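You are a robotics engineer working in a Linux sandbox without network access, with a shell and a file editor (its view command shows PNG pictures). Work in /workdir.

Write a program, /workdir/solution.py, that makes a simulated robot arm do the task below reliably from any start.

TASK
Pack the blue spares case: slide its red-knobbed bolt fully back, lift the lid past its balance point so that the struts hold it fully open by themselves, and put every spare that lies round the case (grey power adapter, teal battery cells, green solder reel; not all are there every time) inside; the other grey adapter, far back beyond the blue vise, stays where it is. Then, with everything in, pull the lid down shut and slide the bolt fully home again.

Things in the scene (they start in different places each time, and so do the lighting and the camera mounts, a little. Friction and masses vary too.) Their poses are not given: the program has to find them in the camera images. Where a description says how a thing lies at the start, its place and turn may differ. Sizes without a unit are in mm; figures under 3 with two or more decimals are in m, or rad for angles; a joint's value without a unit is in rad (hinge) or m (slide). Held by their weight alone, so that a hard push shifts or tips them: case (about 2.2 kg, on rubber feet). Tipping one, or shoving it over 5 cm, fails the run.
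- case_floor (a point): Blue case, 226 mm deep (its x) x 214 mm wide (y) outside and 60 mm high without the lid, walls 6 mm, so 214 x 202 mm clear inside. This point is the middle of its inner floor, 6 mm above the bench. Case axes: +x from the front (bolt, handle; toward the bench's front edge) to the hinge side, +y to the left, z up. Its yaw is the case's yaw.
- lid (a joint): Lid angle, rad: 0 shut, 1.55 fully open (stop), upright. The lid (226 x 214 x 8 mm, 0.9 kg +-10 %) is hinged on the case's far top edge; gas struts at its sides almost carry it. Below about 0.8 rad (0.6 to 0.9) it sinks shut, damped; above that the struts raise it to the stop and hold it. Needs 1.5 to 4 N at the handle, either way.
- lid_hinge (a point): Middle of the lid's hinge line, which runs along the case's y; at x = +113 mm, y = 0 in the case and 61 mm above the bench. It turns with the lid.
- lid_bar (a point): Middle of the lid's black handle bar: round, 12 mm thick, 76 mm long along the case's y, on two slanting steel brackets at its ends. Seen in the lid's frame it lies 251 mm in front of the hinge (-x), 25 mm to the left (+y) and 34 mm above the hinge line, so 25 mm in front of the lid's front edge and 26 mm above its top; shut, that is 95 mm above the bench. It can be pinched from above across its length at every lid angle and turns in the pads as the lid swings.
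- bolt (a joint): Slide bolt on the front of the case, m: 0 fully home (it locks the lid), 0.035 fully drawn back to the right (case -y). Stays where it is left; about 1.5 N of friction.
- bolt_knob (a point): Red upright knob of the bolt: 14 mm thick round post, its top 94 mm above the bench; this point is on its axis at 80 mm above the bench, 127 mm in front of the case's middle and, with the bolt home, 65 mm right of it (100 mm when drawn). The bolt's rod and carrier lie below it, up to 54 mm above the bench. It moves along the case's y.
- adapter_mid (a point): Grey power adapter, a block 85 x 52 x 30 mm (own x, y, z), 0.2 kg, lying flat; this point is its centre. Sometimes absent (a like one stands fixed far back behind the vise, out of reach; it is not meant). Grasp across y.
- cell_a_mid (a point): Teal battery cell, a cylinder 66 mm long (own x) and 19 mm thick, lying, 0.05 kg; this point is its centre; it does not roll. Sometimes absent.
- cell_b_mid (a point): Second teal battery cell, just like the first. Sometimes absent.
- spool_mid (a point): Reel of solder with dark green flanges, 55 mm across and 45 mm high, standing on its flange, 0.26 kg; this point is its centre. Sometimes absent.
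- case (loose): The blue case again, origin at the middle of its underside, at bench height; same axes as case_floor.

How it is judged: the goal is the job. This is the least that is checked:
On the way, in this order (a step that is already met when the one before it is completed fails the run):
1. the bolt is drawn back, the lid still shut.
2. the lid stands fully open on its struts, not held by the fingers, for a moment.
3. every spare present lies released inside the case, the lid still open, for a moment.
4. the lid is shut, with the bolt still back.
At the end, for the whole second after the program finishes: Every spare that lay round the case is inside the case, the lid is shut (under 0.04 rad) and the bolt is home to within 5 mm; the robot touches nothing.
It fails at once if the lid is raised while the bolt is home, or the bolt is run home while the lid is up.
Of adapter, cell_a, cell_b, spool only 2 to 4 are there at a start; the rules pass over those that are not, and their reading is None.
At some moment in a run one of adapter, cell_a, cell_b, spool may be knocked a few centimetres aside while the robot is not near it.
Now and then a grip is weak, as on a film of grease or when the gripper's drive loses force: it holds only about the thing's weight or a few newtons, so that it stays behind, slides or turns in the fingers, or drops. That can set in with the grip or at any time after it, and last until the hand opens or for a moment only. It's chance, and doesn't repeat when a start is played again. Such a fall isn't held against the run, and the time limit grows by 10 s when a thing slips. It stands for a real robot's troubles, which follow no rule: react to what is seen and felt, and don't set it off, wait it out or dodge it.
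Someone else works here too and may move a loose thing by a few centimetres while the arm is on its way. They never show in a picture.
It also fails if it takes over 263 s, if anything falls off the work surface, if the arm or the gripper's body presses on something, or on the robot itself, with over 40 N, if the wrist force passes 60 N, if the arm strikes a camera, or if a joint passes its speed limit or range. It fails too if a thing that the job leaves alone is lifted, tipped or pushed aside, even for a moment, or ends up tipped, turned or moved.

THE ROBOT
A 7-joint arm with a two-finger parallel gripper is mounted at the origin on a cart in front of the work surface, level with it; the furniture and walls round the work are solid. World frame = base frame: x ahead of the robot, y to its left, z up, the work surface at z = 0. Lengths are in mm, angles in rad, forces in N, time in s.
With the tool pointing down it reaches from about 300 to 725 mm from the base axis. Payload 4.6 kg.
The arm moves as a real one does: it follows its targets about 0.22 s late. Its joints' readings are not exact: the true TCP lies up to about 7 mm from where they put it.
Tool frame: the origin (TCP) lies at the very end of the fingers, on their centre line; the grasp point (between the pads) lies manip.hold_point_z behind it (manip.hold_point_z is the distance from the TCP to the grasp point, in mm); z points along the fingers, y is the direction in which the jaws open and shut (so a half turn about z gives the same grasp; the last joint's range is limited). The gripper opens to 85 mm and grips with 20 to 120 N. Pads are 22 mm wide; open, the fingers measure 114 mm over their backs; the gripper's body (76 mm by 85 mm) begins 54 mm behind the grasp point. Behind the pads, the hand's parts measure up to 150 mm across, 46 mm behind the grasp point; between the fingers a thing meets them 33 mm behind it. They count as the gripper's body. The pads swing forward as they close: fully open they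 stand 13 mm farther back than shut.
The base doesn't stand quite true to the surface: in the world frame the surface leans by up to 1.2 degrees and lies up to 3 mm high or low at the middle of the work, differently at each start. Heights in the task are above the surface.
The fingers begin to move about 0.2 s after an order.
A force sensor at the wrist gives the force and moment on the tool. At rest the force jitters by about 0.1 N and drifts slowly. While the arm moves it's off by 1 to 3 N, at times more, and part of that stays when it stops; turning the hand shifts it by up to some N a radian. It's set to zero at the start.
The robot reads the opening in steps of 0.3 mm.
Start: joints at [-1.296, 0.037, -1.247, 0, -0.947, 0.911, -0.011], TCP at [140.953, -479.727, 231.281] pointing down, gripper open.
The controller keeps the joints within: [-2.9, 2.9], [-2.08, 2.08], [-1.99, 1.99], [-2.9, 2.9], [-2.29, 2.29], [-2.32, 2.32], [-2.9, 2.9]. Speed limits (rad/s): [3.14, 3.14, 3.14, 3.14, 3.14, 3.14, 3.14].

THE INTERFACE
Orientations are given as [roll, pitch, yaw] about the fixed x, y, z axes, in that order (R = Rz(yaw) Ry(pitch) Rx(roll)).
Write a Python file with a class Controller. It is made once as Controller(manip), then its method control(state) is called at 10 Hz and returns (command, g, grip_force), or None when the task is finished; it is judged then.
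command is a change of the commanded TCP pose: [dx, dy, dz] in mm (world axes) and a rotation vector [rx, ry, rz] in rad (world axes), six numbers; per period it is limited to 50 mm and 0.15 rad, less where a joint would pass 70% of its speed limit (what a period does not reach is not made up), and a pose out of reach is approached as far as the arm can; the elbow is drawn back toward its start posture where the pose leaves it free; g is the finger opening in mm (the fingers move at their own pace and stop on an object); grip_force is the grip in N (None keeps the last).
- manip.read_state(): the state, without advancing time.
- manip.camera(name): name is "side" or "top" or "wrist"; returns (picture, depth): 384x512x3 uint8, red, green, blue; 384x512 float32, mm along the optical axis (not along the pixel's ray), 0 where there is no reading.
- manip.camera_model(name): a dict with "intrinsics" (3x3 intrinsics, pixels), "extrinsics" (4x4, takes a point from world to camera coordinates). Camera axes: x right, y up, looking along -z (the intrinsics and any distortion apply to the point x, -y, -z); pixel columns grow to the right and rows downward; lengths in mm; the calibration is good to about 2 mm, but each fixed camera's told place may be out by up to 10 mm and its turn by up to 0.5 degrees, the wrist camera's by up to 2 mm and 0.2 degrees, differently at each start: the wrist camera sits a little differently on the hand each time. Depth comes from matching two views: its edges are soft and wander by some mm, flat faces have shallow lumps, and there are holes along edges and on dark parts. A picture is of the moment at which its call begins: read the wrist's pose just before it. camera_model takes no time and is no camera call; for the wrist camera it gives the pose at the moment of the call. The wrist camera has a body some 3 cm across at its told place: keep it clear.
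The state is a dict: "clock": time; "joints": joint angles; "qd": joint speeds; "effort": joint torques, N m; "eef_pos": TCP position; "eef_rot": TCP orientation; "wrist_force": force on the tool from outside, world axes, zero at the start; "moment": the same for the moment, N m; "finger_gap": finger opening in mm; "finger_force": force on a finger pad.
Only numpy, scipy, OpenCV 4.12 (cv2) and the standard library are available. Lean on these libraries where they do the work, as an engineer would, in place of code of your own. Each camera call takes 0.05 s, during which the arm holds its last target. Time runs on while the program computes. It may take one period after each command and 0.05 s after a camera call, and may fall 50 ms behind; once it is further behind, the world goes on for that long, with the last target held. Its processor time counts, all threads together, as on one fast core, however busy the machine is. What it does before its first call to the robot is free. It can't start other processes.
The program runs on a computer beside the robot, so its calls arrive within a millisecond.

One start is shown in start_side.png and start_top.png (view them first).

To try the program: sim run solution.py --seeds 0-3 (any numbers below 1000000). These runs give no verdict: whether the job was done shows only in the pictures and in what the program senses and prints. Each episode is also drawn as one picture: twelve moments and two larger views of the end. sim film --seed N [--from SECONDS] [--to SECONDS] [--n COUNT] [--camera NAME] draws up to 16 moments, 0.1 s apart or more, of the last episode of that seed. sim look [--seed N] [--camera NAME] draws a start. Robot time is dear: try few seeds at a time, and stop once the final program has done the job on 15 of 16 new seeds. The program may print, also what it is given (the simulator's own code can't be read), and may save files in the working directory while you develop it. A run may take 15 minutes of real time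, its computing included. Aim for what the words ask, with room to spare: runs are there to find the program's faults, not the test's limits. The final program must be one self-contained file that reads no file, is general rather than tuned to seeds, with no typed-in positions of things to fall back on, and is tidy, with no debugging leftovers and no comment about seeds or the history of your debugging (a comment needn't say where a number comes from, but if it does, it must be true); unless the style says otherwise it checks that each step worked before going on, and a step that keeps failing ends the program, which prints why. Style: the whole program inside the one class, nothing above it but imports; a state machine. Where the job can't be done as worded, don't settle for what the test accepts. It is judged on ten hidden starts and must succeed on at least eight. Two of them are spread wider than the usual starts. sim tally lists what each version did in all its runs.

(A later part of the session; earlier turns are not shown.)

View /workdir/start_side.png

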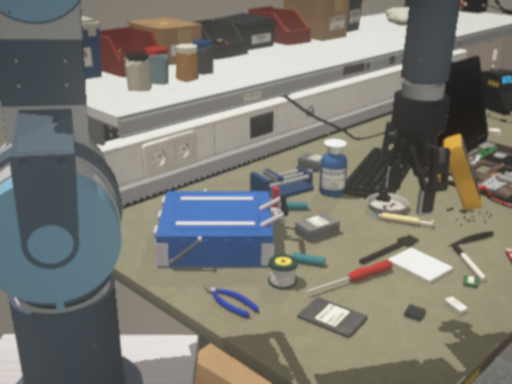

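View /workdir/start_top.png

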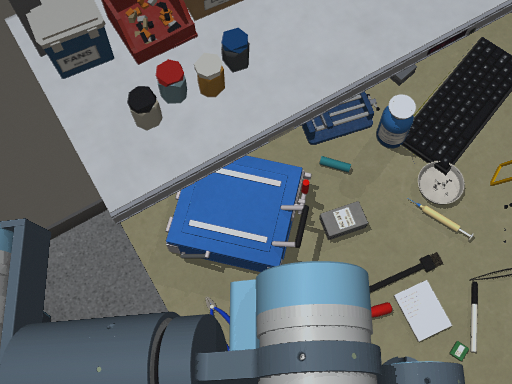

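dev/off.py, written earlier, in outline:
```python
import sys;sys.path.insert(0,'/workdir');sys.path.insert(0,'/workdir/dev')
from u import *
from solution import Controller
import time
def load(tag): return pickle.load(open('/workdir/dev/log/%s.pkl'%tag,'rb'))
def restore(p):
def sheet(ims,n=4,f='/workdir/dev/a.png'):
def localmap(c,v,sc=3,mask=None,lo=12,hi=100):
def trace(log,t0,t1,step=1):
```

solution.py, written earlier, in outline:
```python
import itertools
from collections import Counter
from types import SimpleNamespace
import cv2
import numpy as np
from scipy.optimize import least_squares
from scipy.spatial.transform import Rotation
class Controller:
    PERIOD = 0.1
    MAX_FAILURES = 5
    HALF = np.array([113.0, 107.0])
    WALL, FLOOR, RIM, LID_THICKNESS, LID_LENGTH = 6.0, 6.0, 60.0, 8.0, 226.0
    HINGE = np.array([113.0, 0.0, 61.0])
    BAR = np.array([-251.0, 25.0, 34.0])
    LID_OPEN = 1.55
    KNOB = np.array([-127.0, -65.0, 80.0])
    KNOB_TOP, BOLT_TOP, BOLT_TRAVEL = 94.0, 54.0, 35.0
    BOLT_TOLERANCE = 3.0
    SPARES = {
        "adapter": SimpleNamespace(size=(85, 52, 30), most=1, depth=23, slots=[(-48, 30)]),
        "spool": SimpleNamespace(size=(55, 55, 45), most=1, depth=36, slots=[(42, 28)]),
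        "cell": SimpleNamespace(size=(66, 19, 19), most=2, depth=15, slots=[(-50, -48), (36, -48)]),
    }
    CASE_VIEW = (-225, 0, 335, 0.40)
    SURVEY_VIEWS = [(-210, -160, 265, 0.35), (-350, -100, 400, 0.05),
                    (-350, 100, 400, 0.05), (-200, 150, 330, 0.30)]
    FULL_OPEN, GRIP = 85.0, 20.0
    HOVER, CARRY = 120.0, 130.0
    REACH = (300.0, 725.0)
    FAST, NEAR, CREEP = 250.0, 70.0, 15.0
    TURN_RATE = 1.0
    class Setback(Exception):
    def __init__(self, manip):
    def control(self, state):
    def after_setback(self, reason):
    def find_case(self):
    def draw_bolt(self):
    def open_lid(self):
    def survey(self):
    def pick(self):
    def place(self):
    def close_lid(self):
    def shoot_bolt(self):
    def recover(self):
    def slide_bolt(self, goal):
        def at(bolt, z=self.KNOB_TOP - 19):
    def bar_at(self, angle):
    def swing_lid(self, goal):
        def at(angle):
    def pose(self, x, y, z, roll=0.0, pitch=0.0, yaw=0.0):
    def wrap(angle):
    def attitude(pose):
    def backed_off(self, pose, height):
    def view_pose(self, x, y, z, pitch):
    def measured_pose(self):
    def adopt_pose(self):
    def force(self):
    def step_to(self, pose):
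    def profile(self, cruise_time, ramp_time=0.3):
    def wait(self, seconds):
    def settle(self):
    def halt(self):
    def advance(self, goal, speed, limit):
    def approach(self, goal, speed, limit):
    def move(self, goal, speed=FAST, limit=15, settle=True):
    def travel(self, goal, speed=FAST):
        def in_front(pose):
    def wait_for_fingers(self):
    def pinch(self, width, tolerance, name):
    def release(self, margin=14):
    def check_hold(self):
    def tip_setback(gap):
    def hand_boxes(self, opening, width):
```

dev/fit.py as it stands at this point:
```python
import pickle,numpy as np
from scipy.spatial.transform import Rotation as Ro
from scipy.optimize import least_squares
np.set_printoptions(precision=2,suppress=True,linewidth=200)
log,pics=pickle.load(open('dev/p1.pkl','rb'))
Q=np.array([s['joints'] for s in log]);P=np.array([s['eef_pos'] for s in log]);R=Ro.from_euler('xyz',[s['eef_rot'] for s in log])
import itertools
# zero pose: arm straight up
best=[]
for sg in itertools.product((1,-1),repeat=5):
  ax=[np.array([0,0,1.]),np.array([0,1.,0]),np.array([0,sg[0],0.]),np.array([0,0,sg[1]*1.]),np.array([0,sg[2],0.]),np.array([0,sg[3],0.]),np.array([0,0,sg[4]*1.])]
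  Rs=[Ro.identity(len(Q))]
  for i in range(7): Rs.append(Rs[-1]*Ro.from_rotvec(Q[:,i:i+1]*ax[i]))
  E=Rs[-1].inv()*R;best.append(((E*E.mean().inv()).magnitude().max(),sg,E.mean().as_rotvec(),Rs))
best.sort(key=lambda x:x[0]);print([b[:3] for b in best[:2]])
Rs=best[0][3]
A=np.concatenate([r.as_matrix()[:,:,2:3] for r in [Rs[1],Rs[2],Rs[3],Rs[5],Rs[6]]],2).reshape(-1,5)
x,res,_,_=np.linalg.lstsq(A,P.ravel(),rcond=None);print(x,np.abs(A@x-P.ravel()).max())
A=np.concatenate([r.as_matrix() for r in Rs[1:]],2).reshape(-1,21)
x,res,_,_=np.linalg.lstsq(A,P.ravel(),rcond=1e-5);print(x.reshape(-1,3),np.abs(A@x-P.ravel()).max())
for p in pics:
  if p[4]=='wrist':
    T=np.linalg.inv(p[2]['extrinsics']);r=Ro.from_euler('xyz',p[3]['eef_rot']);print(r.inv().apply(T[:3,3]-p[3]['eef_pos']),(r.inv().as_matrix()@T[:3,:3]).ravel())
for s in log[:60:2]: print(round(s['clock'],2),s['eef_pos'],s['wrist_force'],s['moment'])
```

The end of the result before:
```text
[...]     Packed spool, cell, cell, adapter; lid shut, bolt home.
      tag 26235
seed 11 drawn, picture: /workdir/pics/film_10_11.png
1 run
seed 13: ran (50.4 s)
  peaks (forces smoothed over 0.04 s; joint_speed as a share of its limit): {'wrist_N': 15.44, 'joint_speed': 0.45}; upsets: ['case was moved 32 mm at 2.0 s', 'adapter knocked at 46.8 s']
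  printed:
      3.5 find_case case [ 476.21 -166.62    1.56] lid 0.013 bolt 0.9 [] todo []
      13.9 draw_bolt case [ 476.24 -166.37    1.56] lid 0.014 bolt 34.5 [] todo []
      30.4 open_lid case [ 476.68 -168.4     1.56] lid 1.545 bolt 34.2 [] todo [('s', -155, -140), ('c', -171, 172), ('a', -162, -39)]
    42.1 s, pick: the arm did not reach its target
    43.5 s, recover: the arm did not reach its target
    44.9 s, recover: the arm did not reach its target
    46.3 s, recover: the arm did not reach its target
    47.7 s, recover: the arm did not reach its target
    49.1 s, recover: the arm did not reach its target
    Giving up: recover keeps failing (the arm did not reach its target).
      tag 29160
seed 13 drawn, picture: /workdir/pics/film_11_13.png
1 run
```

```bash
cd /workdir; python3 - <<'E'
import sys;sys.path.insert(0,'dev')
from off import *
log,pics=load(29160)
for st,state,tg,op,me,case in log[::2]:
    if 37<st['clock']<46: print('%.1f'%st['clock'],state,tg,me,st['joints'],st['wrist_force'],st['effort'])
for tag,t in ((12743,3.4),(3787,3.8),(29160,2.0)):
    log,pics=load(tag);c=Controller(None);c.case=pics[2][3]['case']
    for l in log:
        if abs(l[0]['clock']-t)<.11: print(tag,l[0]['clock'],c.to_local(l[4][:3]))
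log,pics=load(26235);o=[]
for p in [p for p in pics if p[3]['level'] and p[3]['t']<30 and np.linalg.inv(p[2]['extrinsics'])[2,3]>300]+[p for p in pics if 53<p[3]['t']<55]:
    c,v=restore(p);c.lid=c.measure_lid(v);c.case=c.fit_case(v);im=marked(p);b=im.copy();b[v.blue]=(0,0,255);o+=[im,b]
sheet(o)
E
```

View /workdir/pics/film_11_13.png

View /workdir/dev/a.png

```text
37.1 survey [ 330.48 -259.64  213.56    0.      0.3    -1.59] [ 334.45 -273.68  217.69    0.      0.28   -1.58] [-0.89  0.05 -1.27  0.19 -0.99  1.03  0.76] [-0.2   0.63  0.45] [ -3.58 -50.38  46.9   -1.68   4.8   -0.58   0.21]
37.3 survey [ 330.48 -259.64  213.56    0.      0.3    -1.59] [ 331.24 -262.5   214.53   -0.      0.3    -1.59] [-0.89  0.03 -1.29  0.2  -1.01  1.02  0.77] [ 0.09 -0.06 -0.  ] [ -3.03 -52.91  44.51   0.72   2.72  -0.65   0.24]
37.5 survey [ 330.48 -259.64  213.56    0.      0.3    -1.59] [ 330.61 -260.46  213.91   -0.      0.3    -1.59] [-0.89  0.03 -1.3   0.2  -1.01  1.02  0.77] [ 0.04 -0.47  0.15] [ -2.92 -53.95  43.69   1.09   2.24  -0.67   0.2 ]
37.8 pick [ 352.49 -264.65  206.37    0.      0.28   -1.59] [ 330.81 -259.85  213.25   -0.      0.3    -1.59] [-0.89  0.03 -1.3   0.2  -1.02  1.02  0.77] [ 0.21 -0.31  0.37] [  4.58 -41.42  49.3    0.96   3.22  -0.8    0.32]
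38.0 pick [ 396.51 -274.65  191.97    0.      0.23   -1.59] [ 341.25 -261.79  210.13   -0.      0.29   -1.59] [-0.87  0.05 -1.29  0.2  -1.    1.01  0.78] [-0.73  0.13  0.28] [  7.84 -37.37  52.59  -4.56   8.36  -1.03   0.4 ]
38.1 pick [ 440.53 -284.66  177.58    0.      0.18   -1.59] [ 373.81 -270.34  199.49   -0.      0.25   -1.59] [-0.81  0.11 -1.25  0.18 -0.96  1.    0.83] [ 0.36 -0.1  -0.19] [  4.75 -45.53  53.2   -3.38   7.19  -0.85   0.31]
38.4 pick [ 484.55 -294.67  163.18    0.      0.14   -1.59] [ 415.69 -279.97  185.78   -0.      0.21   -1.59] [-0.74  0.19 -1.19  0.16 -0.9   1.    0.88] [ 0.33 -0.15  0.13] [  3.69 -52.08  53.88  -3.69   6.98  -0.83   0.26]
38.5 pick [ 528.58 -304.68  148.79    0.      0.09   -1.59] [ 459.94 -290.31  171.46    0.      0.16   -1.59] [-0.68  0.28 -1.12  0.12 -0.84  1.    0.94] [0.11 0.01 0.12] [  3.41 -58.04  54.36  -3.9    7.21   2.18   0.22]
38.8 pick [ 572.6  -314.69  134.39    0.      0.05   -1.59] [ 503.99 -300.22  157.15    0.      0.12   -1.59] [-0.61  0.39 -1.04  0.09 -0.77  1.01  0.99] [0.23 0.49 1.57] [  3.34 -64.02  55.04  -4.2    7.61   1.95   0.21]
39.0 pick [ 609.28 -323.03  122.4     0.      0.01   -1.59] [ 548.16 -310.18  142.82    0.      0.07   -1.59] [-0.56  0.5  -0.94  0.05 -0.7   1.04  1.03] [0.59 0.13 0.07] [  3.31 -70.08  55.71  -4.48   8.07   1.89   0.21]
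39.1 pick [ 616.62 -324.69  120.      0.      0.     -1.59] [ 589.45 -319.38  129.14    0.      0.03   -1.59] [-0.51  0.62 -0.83  0.02 -0.63  1.07  1.07] [ 0.21  0.58 -0.73] [  0.31 -87.14  53.88  -2.79   5.77   1.52   0.17]
39.4 pick [ 616.62 -324.69  120.      0.      0.     -1.59] [ 611.29 -323.57  121.47    0.      0.01   -1.59] [-0.49  0.69 -0.76 -0.   -0.59  1.1   1.09] [ 0.89  0.96 -0.91] [  0.45 -90.84  54.1   -2.98   5.93   1.29   0.18]
39.5 pick [ 616.62 -324.69  120.      0.      0.     -1.59] [ 615.81 -324.61  120.57    0.      0.     -1.59] [-0.49  0.7  -0.75 -0.01 -0.59  1.11  1.1 ] [ 0.22  0.5  -0.09] [  2.73 -84.41  54.51  -4.28   7.59   1.41   0.21]
39.8 pick [ 617.12 -324.78  120.      0.      0.01   -1.55] [ 616.75 -324.6   120.31   -0.     -0.     -1.59] [-0.49  0.71 -0.74 -0.01 -0.58  1.11  1.1 ] [0.07 0.87 0.03] [  3.08 -83.54  54.84  -4.43   7.87   1.42   0.24]
40.0 pick [ 619.64 -325.23  120.      0.      0.03   -1.4 ] [ 616.93 -324.82  120.28   -0.     -0.     -1.57] [-0.49  0.71 -0.74 -0.01 -0.58  1.11  1.08] [-0.14  0.49  0.01] [ -4.96 -80.43  55.9    2.36   8.4    1.82  -0.55]
40.2 pick [ 622.66 -325.76  120.      0.      0.07   -1.21] [ 618.52 -324.9   120.38   -0.      0.02   -1.48] [-0.5   0.73 -0.71  0.01 -0.58  1.13  0.98] [-0.22  1.24  0.26] [ -3.49 -80.04  56.43   0.05   8.71   2.08  -0.51]
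40.4 pick [ 625.68 -326.3   120.      0.      0.1    -1.03] [ 621.3  -325.41  120.36   -0.      0.05   -1.31] [-0.51  0.78 -0.65  0.03 -0.56  1.19  0.81] [0.28 0.45 0.16] [ -2.44 -83.26  56.13  -1.03   8.7    2.13  -0.36]
40.6 pick [ 628.7  -326.83  120.      0.      0.13   -0.84] [ 624.39 -326.02  120.39   -0.      0.08   -1.13] [-0.51  0.85 -0.56  0.04 -0.53  1.27  0.63] [-0.09 -0.39 -0.02] [ -2.06 -86.11  56.    -1.33   8.98   2.35  -0.26]
40.8 pick [ 631.72 -327.37  120.      0.      0.17   -0.65] [ 627.38 -327.01  120.43   -0.      0.11   -0.95] [-0.51  0.94 -0.45  0.04 -0.49  1.37  0.44] [ 0.04 -1.17 -0.57] [  5.17 -88.78  55.84  -5.12   9.61   2.59  -0.28]
41.0 pick [ 634.74 -327.91  120.      0.      0.2    -0.47] [ 630.65 -327.7   120.49   -0.      0.15   -0.76] [-0.5   1.04 -0.32  0.03 -0.42  1.5   0.26] [ 1.1  -1.09 -0.07] [  4.46 -90.15  56.03  -5.38  11.45   3.25  -0.29]
41.2 pick [ 637.77 -328.44  120.      0.      0.23   -0.28] [ 634.06 -328.72  120.7    -0.      0.18   -0.57] [-0.49  1.18 -0.15  0.01 -0.29  1.7   0.09] [ 0.9  -2.02  0.2 ] [  4.14 -97.81  50.05  -5.82  19.62   4.77  -0.27]
41.4 pick [ 639.28 -328.71  120.      0.      0.25   -0.19] [ 634.88 -328.35  118.91   -0.      0.21   -0.39] [-0.47  1.3  -0.03 -0.03 -0.07  1.94 -0.09] [ 1.36 -2.49 -0.4 ] [   3.13 -114.84   52.39   -4.8    -4.16   -0.43   -0.07]
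41.6 pick [ 639.28 -328.71  120.      0.      0.25   -0.19] [ 630.46 -325.16  117.61   -0.      0.23   -0.25] [-0.45  1.34 -0.01 -0.06 -0.01  2.01 -0.23] [ 1.43 -1.96 -0.18] [   0.59 -104.87   53.59   -2.05    5.46    1.5     0.13]
41.8 pick [ 639.28 -328.71  120.      0.      0.25   -0.19] [ 629.22 -324.06  117.45   -0.      0.24   -0.2 ] [-0.45  1.34 -0.   -0.07 -0.    2.03 -0.27] [ 1.72 -2.1   0.17] [   2.32 -102.18   53.63   -3.97    7.44    2.12   -0.04]
42.0 pick [ 639.28 -328.71  120.      0.      0.25   -0.19] [ 629.04 -323.99  117.52   -0.      0.24   -0.19] [-0.45  1.34 -0.   -0.08  0.    2.03 -0.28] [ 1.74 -1.74  0.03] [   2.94 -101.92   53.53   -4.43    6.24    2.05   -0.21]
42.2 recover [ 629.05 -323.98  117.52   -0.      0.24   -0.19] [ 629.08 -323.97  117.54   -0.      0.24   -0.19] [-0.45  1.34 -0.   -0.08  0.    2.03 -0.29] [ 1.74 -1.64 -0.14] [   3.04 -101.79   53.56   -4.61    4.05    1.37   -0.2 ]
42.4 recover [ 629.58 -324.08  119.74   -0.      0.24   -0.19] [ 628.93 -323.85  117.51   -0.      0.24   -0.19] [-0.45  1.34 -0.   -0.08  0.    2.03 -0.29] [ 1.56 -1.82  0.16] [   3.03 -101.87   53.45   -4.59    4.04    0.56   -0.24]
42.6 recover [ 632.24 -324.56  130.85   -0.      0.24   -0.19] [ 628.84 -323.75  117.62   -0.      0.24   -0.19] [-0.45  1.34 -0.   -0.08  0.    2.03 -0.29] [ 1.69 -2.11 -0.3 ] [   3.14 -116.61   52.15   -4.68    6.49    2.66   -0.22]
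42.8 recover [ 635.43 -325.14  144.19   -0.      0.24   -0.19] [ 628.09 -322.92  123.78   -0.      0.24   -0.19] [-0.45  1.33 -0.   -0.08  0.    2.04 -0.29] [ 1.13 -1.56 -0.01] [   3.15 -114.9    54.36   -4.63    7.62    2.32   -0.23]
43.0 recover [ 638.08 -325.62  155.3    -0.      0.24   -0.19] [ 627.37 -321.77  135.08   -0.      0.23   -0.19] [-0.45  1.32 -0.   -0.08  0.    2.05 -0.29] [ 1.67 -1.91  0.32] [   3.03 -112.93   53.4    -4.61    7.65    2.25   -0.22]
43.2 recover [ 638.62 -325.72  157.52   -0.      0.24   -0.19] [ 626.38 -320.47  146.24   -0.      0.23   -0.19] [-0.44  1.31 -0.   -0.08  0.    2.06 -0.29] [ 1.44 -1.67  0.3 ] [   2.93 -110.26   52.48   -4.51    7.52    2.06   -0.2 ]
43.4 recover [ 638.62 -325.72  157.52   -0.      0.24   -0.19] [ 625.84 -319.77  152.11   -0.01    0.23   -0.19] [-0.44  1.3  -0.   -0.08  0.    2.06 -0.29] [ 1.56 -1.98 -0.39] [   2.93 -110.68   51.71   -4.54    6.53    2.11   -0.21]
43.6 recover [ 625.77 -319.67  153.1    -0.01    0.23   -0.19] [ 625.8  -319.66  153.47   -0.01    0.23   -0.19] [-0.44  1.3  -0.   -0.08  0.    2.06 -0.29] [ 1.61 -1.7  -0.26] [   3.04 -111.97   49.42   -4.57    4.85    2.12   -0.21]
43.8 recover [ 626.28 -319.75  155.32   -0.01    0.23   -0.19] [ 625.76 -319.63  153.77   -0.01    0.23   -0.19] [-0.44  1.3  -0.   -0.08  0.    2.06 -0.29] [ 1.46 -1.77  0.14] [   3.06 -111.96   47.11   -4.62    3.79    1.53   -0.22]
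44.0 recover [ 628.8  -320.17  166.43   -0.01    0.23   -0.19] [ 625.56 -319.47  154.51   -0.01    0.23   -0.19] [-0.44  1.29 -0.   -0.08  0.    2.06 -0.29] [ 1.38 -2.11 -0.35] [   3.16 -113.9    45.33   -4.82    5.28    2.37   -0.24]
44.2 recover [ 631.83 -320.66  179.77   -0.01    0.23   -0.19] [ 624.52 -318.54  160.29   -0.01    0.22   -0.19] [-0.44  1.29 -0.   -0.08  0.    2.07 -0.29] [ 1.59 -1.77  0.29] [   3.16 -113.52   45.86   -4.57    7.32    2.31   -0.24]
44.4 recover [ 634.35 -321.07  190.88   -0.01    0.23   -0.19] [ 623.32 -317.13  170.86   -0.01    0.22   -0.19] [-0.44  1.27 -0.   -0.08  0.    2.08 -0.29] [ 1.37 -1.88 -0.01] [   3.05 -111.59   45.85   -4.55    7.53    2.22   -0.2 ]
44.6 recover [ 634.86 -321.16  193.1    -0.01    0.23   -0.19] [ 621.94 -315.66  181.56   -0.01    0.22   -0.19] [-0.44  1.26 -0.   -0.08  0.    2.09 -0.29] [ 1.62 -2.47  0.31] [   2.9  -108.78   45.88   -4.49    7.46    2.03   -0.22]
44.8 recover [ 634.86 -321.16  193.1    -0.01    0.23   -0.19] [ 621.19 -314.87  187.2    -0.01    0.21   -0.19] [-0.44  1.25 -0.   -0.08  0.    2.1  -0.29] [ 1.15 -1.99  0.27] [   2.96 -109.17   45.89   -4.49    6.58    2.07   -0.24]
45.0 recover [ 621.1  -314.75  188.18   -0.01    0.21   -0.19] [ 621.11 -314.74  188.52   -0.01    0.21   -0.19] [-0.44  1.25 -0.   -0.08  0.    2.1  -0.29] [ 1.43 -1.54 -0.19] [   3.02 -110.45   44.48   -4.57    5.02    2.     -0.23]
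45.2 recover [ 621.58 -314.82  190.4    -0.01    0.21   -0.19] [ 621.04 -314.68  188.7    -0.01    0.21   -0.19] [-0.44  1.25 -0.   -0.08  0.    2.1  -0.29] [ 1.66 -1.86 -0.07] [   3.02 -110.51   44.74   -4.6     3.63    1.31   -0.19]
45.4 recover [ 623.96 -315.17  201.51   -0.01    0.21   -0.19] [ 620.84 -314.52  189.37   -0.01    0.21   -0.19] [-0.44  1.25 -0.   -0.08  0.    2.1  -0.29] [ 1.68 -1.57 -0.23] [   3.17 -112.29   45.51   -4.81    5.17    2.38   -0.19]
45.6 recover [ 626.82 -315.58  214.85   -0.01    0.21   -0.19] [ 619.6  -313.5   194.98   -0.01    0.21   -0.19] [-0.44  1.24 -0.   -0.08  0.    2.1  -0.29] [ 1.74 -1.91  0.19] [   3.13 -111.95   48.21   -4.56    7.16    2.23   -0.19]
45.8 recover [ 629.21 -315.92  225.96   -0.01    0.21   -0.19] [ 618.   -311.94  205.24   -0.01    0.21   -0.19] [-0.44  1.23 -0.   -0.08  0.    2.11 -0.29] [ 1.93 -1.95  0.36] [   3.07 -109.95   50.38   -4.53    7.45    2.18   -0.21]
12743 3.35 [-129.16  -39.75  158.03]
12743 3.45 [-134.41  -47.15  142.25]
3787 3.75 [-124.13  -67.03  130.95]
3787 3.85 [-125.01  -71.35  124.8 ]
29160 1.9 [-153.93   56.33  230.06]
29160 2.0 [-139.32   36.89  229.97]
29160 2.1 [-126.13   19.62  229.93]
```

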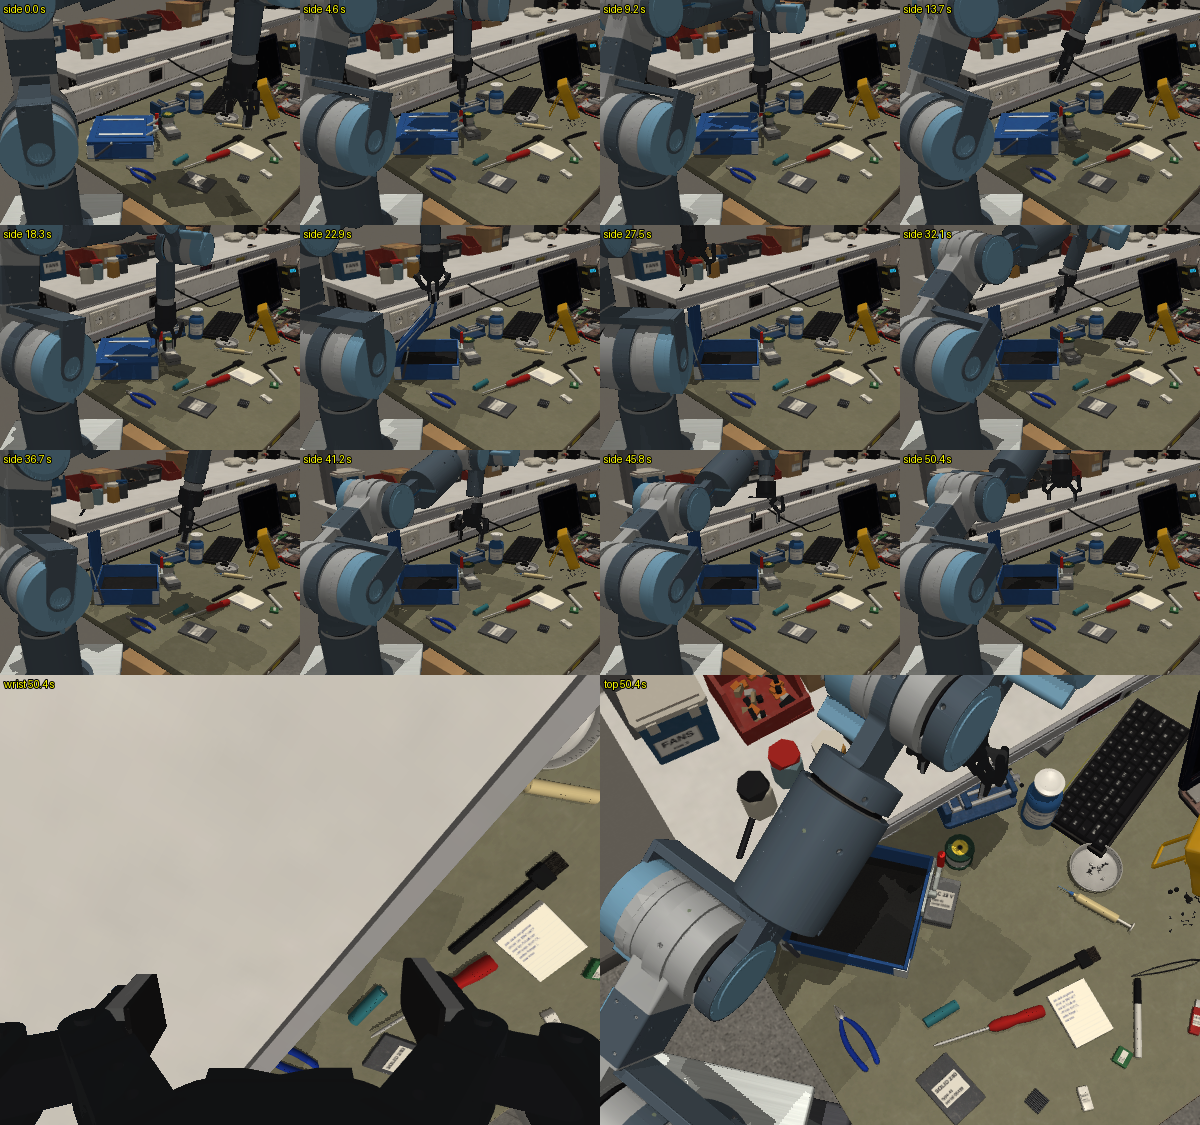

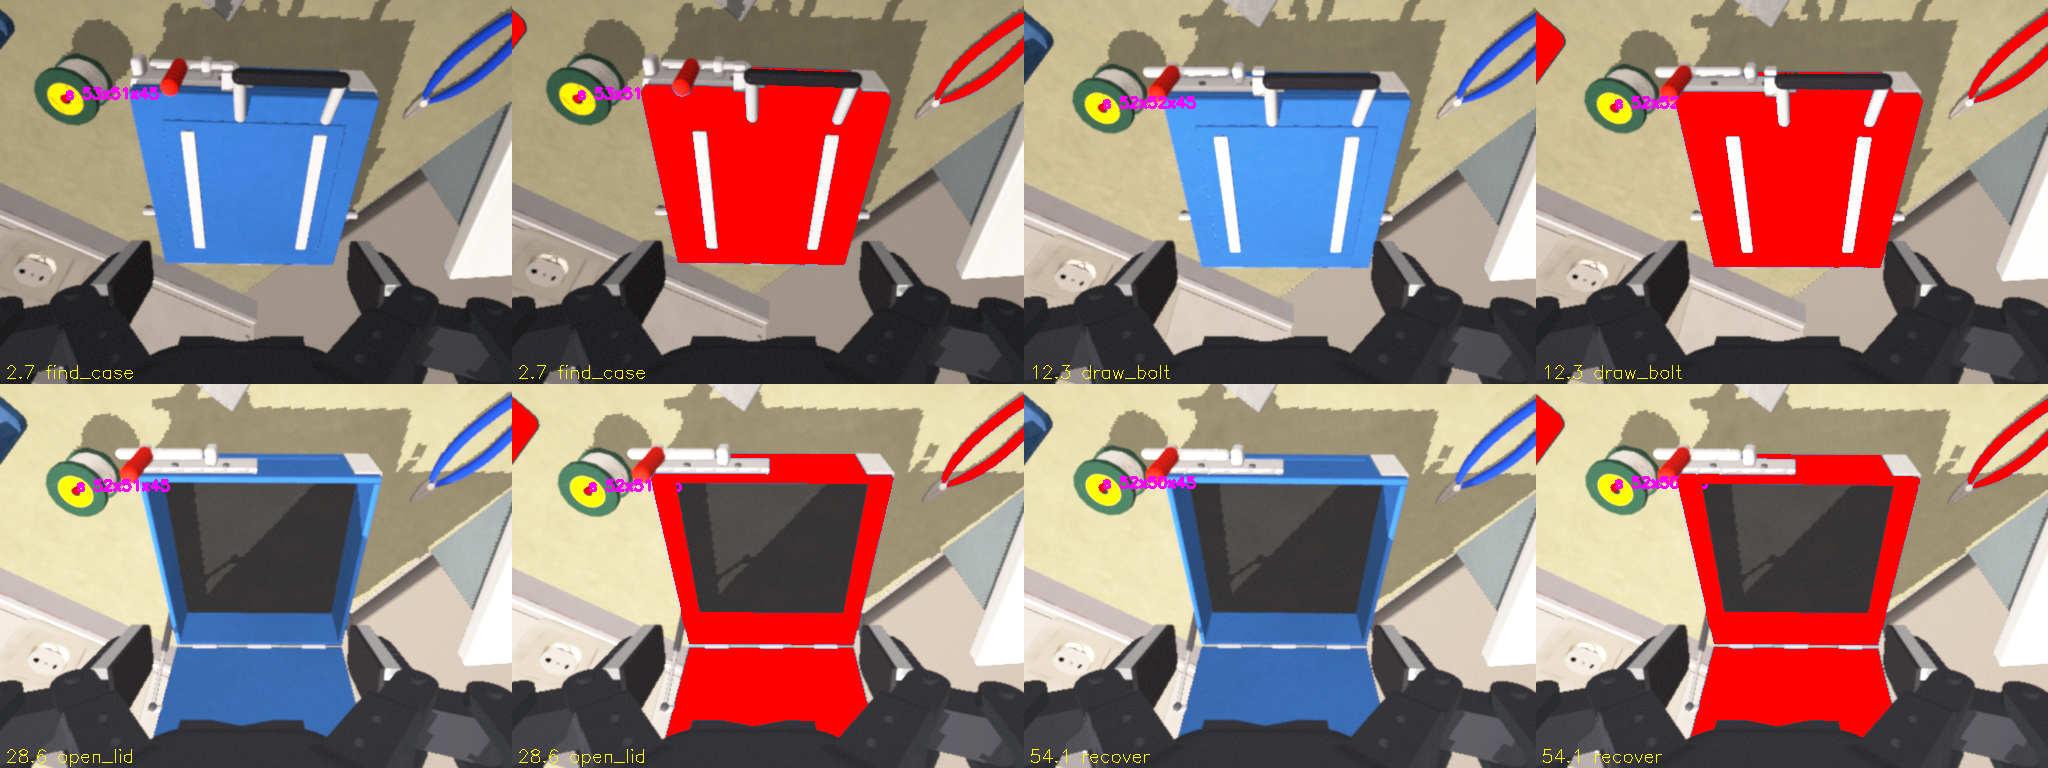

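```bash
cd /workdir; python3 - <<'E'
import sys;sys.path.insert(0,'dev')
from off import *
from scipy.spatial.transform import Rotation as Ro
log,pics=load(26235)
o=[]
T=np.array([l[0]['clock'] for l in log])
def hand(p,st):
    P=cloud(p[1],p[2]);ok=(p[1]>0)&(p[1]<175)&(cv2.morphologyEx(p[1],cv2.MORPH_GRADIENT,np.ones((3,3)))<8)&(p[0].max(2)<170)&(np.ptp(p[0].astype(int),axis=2)<25)
    L=Ro.from_euler('xyz',st['eef_rot']).inv().apply(P[ok]-st['eef_pos']);im=np.zeros((520,720,3),np.uint8)
    col=cv2.applyColorMap(np.clip(L[:,0]*6,0,255).astype(np.uint8)[:,None],cv2.COLORMAP_TURBO)[:,0]
    r=(480+L[:,2]*4).astype(int);q=(360+L[:,1]*4).astype(int);k=(r>=0)&(r<520)&(q>=0)&(q<720);im[r[k],q[k]]=col[k]
    g=st['finger_gap']
    for b in Controller(None).hand_boxes(g,g)[:6]: cv2.rectangle(im,(int(360-b[2]*4),0),(int(360+b[2]*4),int(480-b[3]*4)),(255,255,255))
    cv2.putText(im,'%.0f'%g,(5,510),0,.7,(255,255,255));return im
seen=set()
for p in pics[2:]:
    st=log[np.argmin(abs(T-p[3]['t']))][0];g=round(st['finger_gap']/8)
    if g not in seen: seen.add(g);o.append(hand(p,st))
l1,p1=pickle.load(open('dev/p1.pkl','rb'));o.append(hand(p1[-1],p1[-1][3]))
for t0,t1 in ((57,58.5),(46,47)):
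  for p in pics:
    if t0<p[3]['t']<t1:
        c,v=restore(p);o.append(localmap(c,v,4,v.sharp,8,100)[680:,480:]);break
sheet(o,3)
for p in pics[2:]:
    c,v=restore(p)
    if v.eye[2]>300 and abs(c.to_local(v.eye)[1])<30:
        import solution
        c.lid=c.measure_lid(v);c.case=c.fit_case(v)
        top=69 if c.lid<.1 else 60
        cs,_=cv2.findContours(v.blue.astype(np.uint8),0,1);k=np.vstack([x[:,0] for x in cs if len(x)>400]);L=c.to_local(c.at_height(v,v.rays[k[:,1],k[:,0]],top));x,y=L.T[:2];m=(abs(x)<80)&(abs(abs(y)-107)<10)
        print(round(p[3]['t']),np.median(y[m&(y>0)]).round(1),np.median(y[m&(y<0)]).round(1),np.median(x[(abs(x-113)<15)&(abs(y)<70)]).round(1),c.to_local(np.r_[c.find_knob(v),0]))
E
```

View /workdir/dev/a.png

```text
3 106.2 -103.7 109.2 [-128.07  -62.89    0.  ]
12 103.4 -106.4 108.9 [-128.09  -99.71    0.  ]
29 105.2 -104.4 109.3 [-129.66  -97.15    0.  ]
54 103.6 -106.2 109.2 [-127.95 -100.43    0.  ]
71 103.6 -106.2 108.0 [-128.23 -100.25    0.  ]
89 103.5 -106.2 109.1 [-127.99 -100.41    0.  ]
106 103.6 -106.2 108.7 [-128.03 -100.51    0.  ]
132 103.5 -106.2 109.2 [-128.47  -99.6     0.  ]
140 103.6 -106.2 109.2 [-128.44  -99.62    0.  ]
157 103.3 -106.4 109.9 [-127.93  -99.71    0.  ]
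167 103.3 -106.4 109.8 [-127.93  -65.08    0.  ]
```

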